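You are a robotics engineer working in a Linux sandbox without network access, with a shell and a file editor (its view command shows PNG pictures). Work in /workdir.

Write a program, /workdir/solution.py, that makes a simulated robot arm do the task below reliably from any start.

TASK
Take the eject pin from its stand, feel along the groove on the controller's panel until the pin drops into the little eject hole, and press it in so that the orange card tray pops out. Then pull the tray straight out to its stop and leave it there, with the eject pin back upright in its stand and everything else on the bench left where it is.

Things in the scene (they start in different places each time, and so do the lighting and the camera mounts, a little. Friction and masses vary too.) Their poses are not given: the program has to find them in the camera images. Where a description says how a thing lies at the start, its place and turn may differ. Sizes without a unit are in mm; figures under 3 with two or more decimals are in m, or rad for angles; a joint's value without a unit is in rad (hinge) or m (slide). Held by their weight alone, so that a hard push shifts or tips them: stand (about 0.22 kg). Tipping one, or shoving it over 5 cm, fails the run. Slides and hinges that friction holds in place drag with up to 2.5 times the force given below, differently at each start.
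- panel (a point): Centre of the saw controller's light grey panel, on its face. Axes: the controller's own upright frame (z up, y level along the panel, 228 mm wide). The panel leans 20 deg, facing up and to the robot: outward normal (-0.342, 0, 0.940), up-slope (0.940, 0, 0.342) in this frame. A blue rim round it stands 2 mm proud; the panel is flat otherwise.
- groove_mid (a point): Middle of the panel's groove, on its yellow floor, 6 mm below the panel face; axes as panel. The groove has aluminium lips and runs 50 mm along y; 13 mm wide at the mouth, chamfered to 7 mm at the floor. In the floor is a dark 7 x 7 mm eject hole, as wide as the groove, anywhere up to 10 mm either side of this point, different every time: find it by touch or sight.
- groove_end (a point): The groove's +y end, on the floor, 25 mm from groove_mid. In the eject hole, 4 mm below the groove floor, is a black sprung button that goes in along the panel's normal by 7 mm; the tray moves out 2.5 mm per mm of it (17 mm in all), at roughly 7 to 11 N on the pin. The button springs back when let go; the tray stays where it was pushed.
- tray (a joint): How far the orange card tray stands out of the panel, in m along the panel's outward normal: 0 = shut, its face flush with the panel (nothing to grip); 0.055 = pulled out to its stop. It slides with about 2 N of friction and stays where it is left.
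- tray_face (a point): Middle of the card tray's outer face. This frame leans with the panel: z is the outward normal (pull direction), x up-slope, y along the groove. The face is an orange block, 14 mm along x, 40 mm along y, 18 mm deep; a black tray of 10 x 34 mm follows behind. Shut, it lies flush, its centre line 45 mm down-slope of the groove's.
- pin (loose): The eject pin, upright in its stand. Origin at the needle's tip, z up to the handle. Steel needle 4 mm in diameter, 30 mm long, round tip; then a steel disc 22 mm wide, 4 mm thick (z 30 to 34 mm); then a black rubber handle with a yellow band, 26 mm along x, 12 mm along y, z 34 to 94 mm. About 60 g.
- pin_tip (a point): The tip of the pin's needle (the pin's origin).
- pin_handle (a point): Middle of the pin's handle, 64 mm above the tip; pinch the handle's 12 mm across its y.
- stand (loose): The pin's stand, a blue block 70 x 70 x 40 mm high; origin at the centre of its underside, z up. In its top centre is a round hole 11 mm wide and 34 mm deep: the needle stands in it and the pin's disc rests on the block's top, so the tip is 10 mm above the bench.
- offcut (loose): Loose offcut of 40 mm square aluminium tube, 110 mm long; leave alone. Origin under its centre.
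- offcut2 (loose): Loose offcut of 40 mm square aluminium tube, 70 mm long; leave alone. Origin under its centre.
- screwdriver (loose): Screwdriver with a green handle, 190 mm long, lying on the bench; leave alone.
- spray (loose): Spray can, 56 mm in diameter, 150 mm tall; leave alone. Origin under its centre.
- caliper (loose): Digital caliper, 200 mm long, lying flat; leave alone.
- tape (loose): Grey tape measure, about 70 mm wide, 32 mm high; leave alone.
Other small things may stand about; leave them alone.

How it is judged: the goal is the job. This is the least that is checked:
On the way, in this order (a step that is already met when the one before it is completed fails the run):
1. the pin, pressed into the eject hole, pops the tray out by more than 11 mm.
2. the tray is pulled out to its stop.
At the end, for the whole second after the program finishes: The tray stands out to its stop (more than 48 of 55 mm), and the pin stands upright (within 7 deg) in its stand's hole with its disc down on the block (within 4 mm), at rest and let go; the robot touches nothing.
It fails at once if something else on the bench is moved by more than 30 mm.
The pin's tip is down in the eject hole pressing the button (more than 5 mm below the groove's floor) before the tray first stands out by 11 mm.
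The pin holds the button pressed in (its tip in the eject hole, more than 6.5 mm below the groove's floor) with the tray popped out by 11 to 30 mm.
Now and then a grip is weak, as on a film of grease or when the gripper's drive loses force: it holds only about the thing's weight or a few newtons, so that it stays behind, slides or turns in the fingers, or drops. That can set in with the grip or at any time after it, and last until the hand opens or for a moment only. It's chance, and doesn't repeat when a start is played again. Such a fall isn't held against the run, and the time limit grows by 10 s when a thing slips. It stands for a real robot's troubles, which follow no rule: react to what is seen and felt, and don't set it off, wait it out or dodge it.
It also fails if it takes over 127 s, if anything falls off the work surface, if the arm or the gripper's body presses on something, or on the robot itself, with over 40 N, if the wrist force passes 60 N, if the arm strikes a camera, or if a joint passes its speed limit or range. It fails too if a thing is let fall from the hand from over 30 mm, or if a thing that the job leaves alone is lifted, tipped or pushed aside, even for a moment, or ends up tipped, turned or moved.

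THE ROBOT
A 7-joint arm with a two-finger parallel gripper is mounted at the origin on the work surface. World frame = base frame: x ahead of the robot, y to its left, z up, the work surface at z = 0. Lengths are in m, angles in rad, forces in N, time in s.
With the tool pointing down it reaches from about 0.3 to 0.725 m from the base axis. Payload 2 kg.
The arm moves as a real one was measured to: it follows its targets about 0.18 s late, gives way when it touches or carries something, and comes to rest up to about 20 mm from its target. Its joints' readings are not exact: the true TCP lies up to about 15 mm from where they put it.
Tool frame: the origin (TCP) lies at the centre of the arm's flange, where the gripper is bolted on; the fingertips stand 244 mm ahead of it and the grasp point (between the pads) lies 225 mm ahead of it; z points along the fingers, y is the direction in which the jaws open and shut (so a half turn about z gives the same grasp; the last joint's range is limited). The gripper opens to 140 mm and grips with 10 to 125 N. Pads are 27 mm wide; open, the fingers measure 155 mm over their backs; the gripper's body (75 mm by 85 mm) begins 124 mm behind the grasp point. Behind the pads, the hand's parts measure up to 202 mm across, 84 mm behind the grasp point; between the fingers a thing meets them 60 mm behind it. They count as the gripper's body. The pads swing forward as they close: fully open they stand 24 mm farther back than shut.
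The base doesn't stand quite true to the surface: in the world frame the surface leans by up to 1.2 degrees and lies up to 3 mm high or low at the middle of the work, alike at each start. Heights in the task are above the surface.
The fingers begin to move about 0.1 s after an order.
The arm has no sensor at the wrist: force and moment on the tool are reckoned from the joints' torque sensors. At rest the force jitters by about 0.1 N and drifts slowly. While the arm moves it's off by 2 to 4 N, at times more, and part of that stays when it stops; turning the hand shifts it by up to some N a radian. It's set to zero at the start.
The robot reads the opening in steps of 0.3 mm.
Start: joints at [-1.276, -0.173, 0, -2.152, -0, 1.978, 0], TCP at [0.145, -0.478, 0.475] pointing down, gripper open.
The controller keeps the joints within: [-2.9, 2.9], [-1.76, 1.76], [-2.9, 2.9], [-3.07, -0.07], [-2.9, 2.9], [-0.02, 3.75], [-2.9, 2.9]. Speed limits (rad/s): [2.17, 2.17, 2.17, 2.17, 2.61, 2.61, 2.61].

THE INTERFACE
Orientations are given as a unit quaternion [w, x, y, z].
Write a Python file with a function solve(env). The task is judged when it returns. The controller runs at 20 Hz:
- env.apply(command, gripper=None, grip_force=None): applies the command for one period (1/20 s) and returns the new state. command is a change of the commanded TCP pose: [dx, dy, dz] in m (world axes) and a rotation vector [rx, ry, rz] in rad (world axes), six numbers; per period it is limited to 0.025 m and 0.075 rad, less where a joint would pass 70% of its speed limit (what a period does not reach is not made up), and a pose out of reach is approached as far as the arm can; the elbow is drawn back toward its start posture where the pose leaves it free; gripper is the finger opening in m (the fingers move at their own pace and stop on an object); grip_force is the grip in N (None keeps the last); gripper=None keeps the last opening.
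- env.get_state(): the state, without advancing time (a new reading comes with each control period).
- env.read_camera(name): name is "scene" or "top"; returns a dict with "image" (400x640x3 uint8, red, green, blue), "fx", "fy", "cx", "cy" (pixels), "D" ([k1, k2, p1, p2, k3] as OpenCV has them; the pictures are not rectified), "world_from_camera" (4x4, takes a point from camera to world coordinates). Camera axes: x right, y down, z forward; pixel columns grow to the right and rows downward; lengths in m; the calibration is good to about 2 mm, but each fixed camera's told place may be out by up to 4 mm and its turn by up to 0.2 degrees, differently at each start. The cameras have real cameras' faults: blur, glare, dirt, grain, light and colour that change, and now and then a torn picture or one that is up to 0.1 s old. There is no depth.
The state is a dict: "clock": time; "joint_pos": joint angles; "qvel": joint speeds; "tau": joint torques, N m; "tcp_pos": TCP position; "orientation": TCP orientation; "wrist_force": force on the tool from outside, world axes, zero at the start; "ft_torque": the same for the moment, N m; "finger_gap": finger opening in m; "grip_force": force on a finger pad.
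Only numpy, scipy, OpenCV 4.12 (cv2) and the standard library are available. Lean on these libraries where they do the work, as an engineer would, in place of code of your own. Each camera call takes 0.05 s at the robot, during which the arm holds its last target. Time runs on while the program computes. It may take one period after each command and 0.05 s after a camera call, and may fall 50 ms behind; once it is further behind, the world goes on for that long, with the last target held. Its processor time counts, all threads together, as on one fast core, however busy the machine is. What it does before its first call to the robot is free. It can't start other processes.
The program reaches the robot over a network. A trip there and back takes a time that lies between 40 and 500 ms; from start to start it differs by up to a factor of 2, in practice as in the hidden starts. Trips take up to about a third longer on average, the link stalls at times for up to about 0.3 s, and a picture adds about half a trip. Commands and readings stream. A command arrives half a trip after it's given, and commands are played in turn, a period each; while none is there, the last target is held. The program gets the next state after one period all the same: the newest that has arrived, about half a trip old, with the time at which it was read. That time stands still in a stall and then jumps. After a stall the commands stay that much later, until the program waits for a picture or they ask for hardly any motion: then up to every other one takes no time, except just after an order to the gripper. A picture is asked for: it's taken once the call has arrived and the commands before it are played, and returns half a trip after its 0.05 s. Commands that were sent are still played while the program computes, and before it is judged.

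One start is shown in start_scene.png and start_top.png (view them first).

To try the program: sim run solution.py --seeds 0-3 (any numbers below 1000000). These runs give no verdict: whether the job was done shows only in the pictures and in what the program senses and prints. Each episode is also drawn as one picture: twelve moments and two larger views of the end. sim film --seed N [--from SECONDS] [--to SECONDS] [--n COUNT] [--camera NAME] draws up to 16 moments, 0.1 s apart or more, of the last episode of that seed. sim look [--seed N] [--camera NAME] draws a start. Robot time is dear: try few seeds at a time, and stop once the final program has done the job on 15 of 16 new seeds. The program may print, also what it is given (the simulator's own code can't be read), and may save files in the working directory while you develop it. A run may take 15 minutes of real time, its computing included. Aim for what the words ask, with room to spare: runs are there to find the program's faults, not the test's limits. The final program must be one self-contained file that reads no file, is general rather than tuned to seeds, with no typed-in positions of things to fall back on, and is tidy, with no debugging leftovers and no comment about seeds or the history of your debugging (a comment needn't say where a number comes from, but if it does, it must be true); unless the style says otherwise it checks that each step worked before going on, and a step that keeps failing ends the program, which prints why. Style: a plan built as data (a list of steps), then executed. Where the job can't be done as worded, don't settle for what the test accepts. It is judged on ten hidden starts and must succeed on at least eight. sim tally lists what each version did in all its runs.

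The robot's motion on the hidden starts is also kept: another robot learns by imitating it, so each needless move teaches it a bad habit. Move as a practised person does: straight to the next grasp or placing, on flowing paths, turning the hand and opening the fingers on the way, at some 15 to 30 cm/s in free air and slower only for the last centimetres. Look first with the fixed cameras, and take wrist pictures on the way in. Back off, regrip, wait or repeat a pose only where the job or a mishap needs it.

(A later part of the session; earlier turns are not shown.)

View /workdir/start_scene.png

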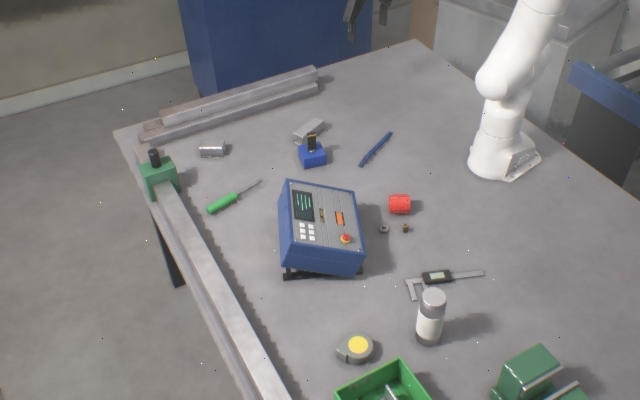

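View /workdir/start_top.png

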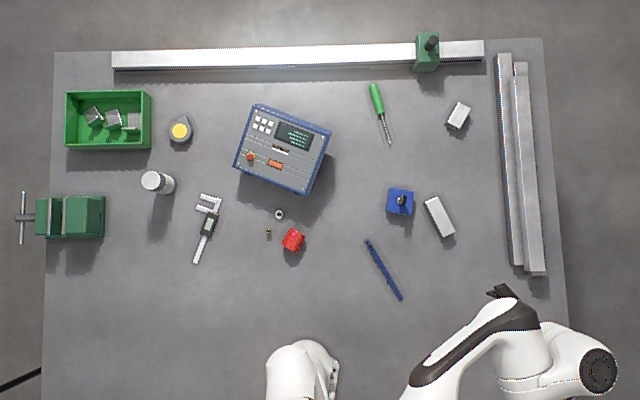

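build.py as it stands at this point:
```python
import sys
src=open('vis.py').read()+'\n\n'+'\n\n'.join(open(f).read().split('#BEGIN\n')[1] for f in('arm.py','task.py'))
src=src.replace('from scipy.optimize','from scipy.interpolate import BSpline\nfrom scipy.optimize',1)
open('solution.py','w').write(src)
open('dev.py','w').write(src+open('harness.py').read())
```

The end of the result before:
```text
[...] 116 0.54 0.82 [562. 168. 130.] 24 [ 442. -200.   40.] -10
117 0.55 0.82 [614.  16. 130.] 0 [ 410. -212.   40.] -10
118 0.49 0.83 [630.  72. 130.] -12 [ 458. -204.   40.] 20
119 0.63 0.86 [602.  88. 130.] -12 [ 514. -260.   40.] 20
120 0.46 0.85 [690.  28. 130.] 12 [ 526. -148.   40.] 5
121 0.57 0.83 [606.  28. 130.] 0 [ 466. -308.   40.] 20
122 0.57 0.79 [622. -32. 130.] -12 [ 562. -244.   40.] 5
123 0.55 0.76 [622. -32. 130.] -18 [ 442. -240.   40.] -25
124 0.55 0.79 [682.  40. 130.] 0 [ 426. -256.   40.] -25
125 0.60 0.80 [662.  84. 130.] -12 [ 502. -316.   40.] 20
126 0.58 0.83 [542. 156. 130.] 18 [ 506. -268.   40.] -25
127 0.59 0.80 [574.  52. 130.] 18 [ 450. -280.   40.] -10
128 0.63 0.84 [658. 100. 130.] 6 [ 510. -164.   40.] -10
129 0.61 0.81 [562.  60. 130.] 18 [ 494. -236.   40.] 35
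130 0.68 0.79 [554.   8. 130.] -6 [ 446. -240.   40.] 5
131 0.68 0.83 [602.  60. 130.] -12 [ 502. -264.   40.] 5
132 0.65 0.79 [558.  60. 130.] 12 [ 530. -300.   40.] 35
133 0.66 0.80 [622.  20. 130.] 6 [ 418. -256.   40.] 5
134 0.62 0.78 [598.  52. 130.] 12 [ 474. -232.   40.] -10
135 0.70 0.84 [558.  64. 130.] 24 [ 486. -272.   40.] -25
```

```bash
cd /workdir; python3 build.py; for s in 11 15 122-123 128 118; do sim run dev.py --seeds $s | grep -v -e drawn -e "spot" -e "0.0 stand" -e closed -e " run$" -e printed; done
```

```text
seed 11: ran (32.31 s, 0.81 s of it while the program computed)
  peaks (forces smoothed over 0.04 s; joint_speed as a share of its limit): {'wrist_N': 23.98, 'joint_speed': 0.45}
    0.0 panel [593.81  73.2  129.32] -18.94 0.52 0.61 0.67 [-3.72  2.35  0.  ]
    4.0 shade 0.19303805 0.20358336
    4.0 hand [-0.93  2.5 ] 0.96
    7.3 touch [ 1.32 -0.45 -2.18]
    8.5 grip [ 0.08 -0.48 41.61] [2.66 3.34 0.17]
    11.7 held [ 5.28 -2.53] [ 4.01  0.04 -2.76 -1.57] [-1.63  0.   -2.79] 3.62 0.97
    14.0 land [-0.35 -2.52 -4.75]
    15.5 drop [ 0.32  9.94 -8.71] -4.84
    16.3 tray 18.0 94.89
    16.3 press [  0.36   9.74 -17.24] [-2.13 -1.6  23.84]
    20.3 held [-0.53 -0.64] [-0.62 -0.17 -1.36 -0.15] [-0.33  0.   -1.36] 0.59 0.96
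    23.0 seat [1.27 0.09 0.53]
    27.0 tray grip [-1.31  0.04 -0.17]
    29.2 pulled [-0.9  -0.43 37.22] 37.67 [  4.94   3.51 -19.29] True
    30.2 tray 55.0 88.55
    30.2 shade 0.18574058 0.20358336
    30.2 end True
    30.2 shade 0.18574058 0.20358336
    Done: the tray stands at its stop and the pin is back in its stand.
    /workdir/data/r28092.pkl
seed 15: ran (35.28 s, 0.89 s of it while the program computed)
  peaks (forces smoothed over 0.04 s; joint_speed as a share of its limit): {'wrist_N': 23.43, 'joint_speed': 0.49}
    0.0 panel [694.41 131.52 130.08] -9.78 0.8 0.72 0.79 [ 0.48 -0.29  0.  ]
    4.8 shade 0.38552496 0.3846028
    4.8 hand [4.32 6.71] 0.95
    8.0 touch [ 0.21 -0.04 -1.04]
    9.5 grip [-0.17 -0.64 38.94] [-1.46  6.83 -4.05]
    12.8 held [ 4.22 -1.14] [ 3.38 -3.76 -1.68  0.59] [-3.16  0.   -1.68] 2.56 0.95
    15.7 land [-0.38  1.97 -9.05]
    18.2 drop [ -0.41 -13.12 -13.35] -9.3
    19.1 tray 19.0 91.22
    19.1 press [ -0.66 -12.55 -21.6 ] [-4.58 -1.91 24.99]
    23.0 held [0.28 0.58] [ 0.16  0.55 -0.49 -3.15] [-2.65  0.   -0.59] 0.34 0.93
    25.9 seat [ 1.58  0.42 -0.56]
    29.9 tray grip [-0.29  2.3  -0.48]
    32.1 pulled [ 0.04  1.78 36.44] 37.67 [  3.38   2.17 -12.85] True
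    33.1 tray 55.0 85.97
    33.1 shade None 0.3846028
    33.1 end None
    33.1 shade None 0.3846028
    Done: the tray stands at its stop and the pin is back in its stand.
    /workdir/data/r55582.pkl
seed 122: ran (30.66 s, 0.85 s of it while the program computed)
  peaks (forces smoothed over 0.04 s; joint_speed as a share of its limit): {'wrist_N': 24.8, 'joint_speed': 0.48}
    0.0 panel [618.95 -46.13 122.55] -12.27 0.81 0.88 0.9 [-0.82  0.61  0.  ]
    4.3 shade 0.5456188 0.5099287
    4.3 hand [3.23 7.48] 0.92
    7.3 touch [ 1.28 -0.18  0.85]
    8.5 grip [-0.94  0.08 41.55] [-1.35  4.53 -6.84]
    10.9 held [ 2.28 -2.68] [ 0.91 -2.63 -4.98  1.54] [-1.    0.   -4.98] 2.71 0.96
    13.5 land [-0.88 -9.81 -6.  ]
    15.1 drop [-0.87  0.92 -9.96] -5.95
    15.9 tray 19.0 82.26
    15.9 press [ -1.12   0.63 -18.4 ] [-3.06  0.72 25.11]
    19.0 held [0.  1.5] [-0.28 -1.66  1.45  1.07] [-0.52  0.    1.46] 0.18 0.94
    22.1 seat [ 0.23  0.41 -1.06]
    25.3 tray grip [-1.01  0.22 -1.5 ]
    27.5 pulled [-0.84 -0.53 35.95] 37.67 [  5.59   2.54 -17.75] True
    28.5 tray 54.0 89.86
    28.5 shade 0.6006518 0.5099287
    28.5 end True
    28.5 shade 0.6006518 0.5099287
    Done: the tray stands at its stop and the pin is back in its stand.
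    /workdir/data/r21121.pkl
seed 123: ran (31.5 s, 0.85 s of it while the program computed)
  peaks (forces smoothed over 0.04 s; joint_speed as a share of its limit): {'wrist_N': 23.5, 'joint_speed': 0.36}
    0.0 panel [634.12 -49.59 134.44] -17.69 0.79 0.88 0.89 [ 1.63 -1.2   0.  ]
    3.8 shade 0.7772933 0.6271012
    3.8 hand [1.95 3.95] 0.96
    7.2 touch [ 0.26  0.22 -9.39]
    8.6 grip [-0.96 -1.94 40.73] [ 4.73 13.16  6.15]
    11.4 held [ 3.73 -2.37] [ 2.8  -1.94 -6.08  1.87] [ 0.03  0.   -6.08] 0.73 0.97
    13.8 land [-0.7  -3.06 -5.11]
    15.4 drop [-0.46  9.81 -9.14] -5.15
    16.2 tray 18.0 89.94
    16.2 press [ -0.79   9.37 -17.54] [-2.61 -2.57 21.47]
    19.7 held [ 0.22 -0.47] [ 0.21 -0.07  0.11  0.07] [0.   0.   0.11] -0.01 0.96
    22.6 seat [ 1.09 -0.36  0.35]
    26.1 tray grip [-1.51  0.82 -1.31]
    28.3 pulled [-1.28  0.18 36.55] 37.67 [  4.53  -1.36 -18.94] True
    29.3 tray 53.0 96.25
    29.3 shade None 0.6271012
    29.3 end None
    29.3 shade None 0.6271012
    Done: the tray stands at its stop and the pin is back in its stand.
    /workdir/data/r05530.pkl
seed 128: ran (34.74 s, 0.88 s of it while the program computed)
  peaks (forces smoothed over 0.04 s; joint_speed as a share of its limit): {'wrist_N': 23.57, 'joint_speed': 0.34}
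    0.0 panel [650.98  74.38 124.99] 0.36 0.85 0.71 0.73 [ 3.6  -2.22  0.  ]
    4.6 shade 0.7043031 0.4818083
    4.6 hand [6.04 8.45] 0.94
    8.2 touch [ 0.63 -0.07 -1.41]
    9.6 grip [-0.56 -0.33 40.12] [-2.18  8.83 -5.29]
    12.4 held [ 2.   -1.24] [ 1.59  0.93 -1.76 -1.82] [-0.96  0.   -1.81] 0.24 0.96
    15.2 land [-0.79 -7.6  -6.69]
    17.0 drop [ -1.8    1.95 -10.72] -7.02
    17.8 tray 21.0 94.37
    17.8 press [ -1.79   1.3  -19.19] [-4.21 -0.55 23.74]
    21.6 held [0.1  1.42] [0.08 0.14 1.6  0.6 ] [0.76 0.   1.6 ] 0.36 0.95
    25.0 seat [ 0.84  0.08 -1.09]
    28.7 tray grip [-1.84  1.11 -1.87]
    31.2 pulled [-1.71  0.42 34.97] 37.67 [  5.02  -0.01 -17.  ] True
    32.2 tray 58.0 93.87
    32.2 shade 0.73353386 0.4818083
    32.2 end True
    32.2 shade 0.73353386 0.4818083
    Done: the tray stands at its stop and the pin is back in its stand.
    /workdir/data/r43649.pkl
seed 118: ran (37.33 s, 0.88 s of it while the program computed)
  peaks (forces smoothed over 0.04 s; joint_speed as a share of its limit): {'wrist_N': 23.15, 'joint_speed': 0.54}
    0.0 panel [631.7   71.57 131.75] -18.11 0.82 0.89 0.81 [-0.55  0.34  0.  ]
    5.1 shade 0.416762 0.41179812
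    5.1 hand [1.32 1.95] 0.95
    8.9 touch [ 0.65  0.24 -2.98]
    10.3 grip [ 0.04 -1.23 39.27] [0.96 4.85 1.45]
    13.2 held [ 5.55 -1.55] [ 4.58 -0.09 -2.39 -1.63] [-1.76  0.   -2.41] 2.48 0.97
    16.3 land [-0.54 -0.06 -5.8 ]
    18.7 drop [  0.49 -13.54 -10.02] -6.03
    19.5 tray 16.0 65.28
    19.5 press [  0.06 -13.03 -18.3 ] [-2.98 -2.53 23.91]
    23.2 held [1.11 1.29] [ 1.07 -0.32  1.7  -0.63] [-0.97  0.    1.7 ] 0.33 0.93
    27.0 seat [ 1.12 -0.26 -1.16]
    31.1 tray grip [-1.39  2.54 -0.27]
    33.7 pulled [-0.96  2.25 36.68] 37.94 [  2.27   2.73 -18.23] True
    34.7 tray 48.0 80.42
    34.7 shade 0.39325917 0.41179812
    34.7 end True
    34.7 shade 0.39325917 0.41179812
    Done: the tray stands at its stop and the pin is back in its stand.
    /workdir/data/r62144.pkl
```

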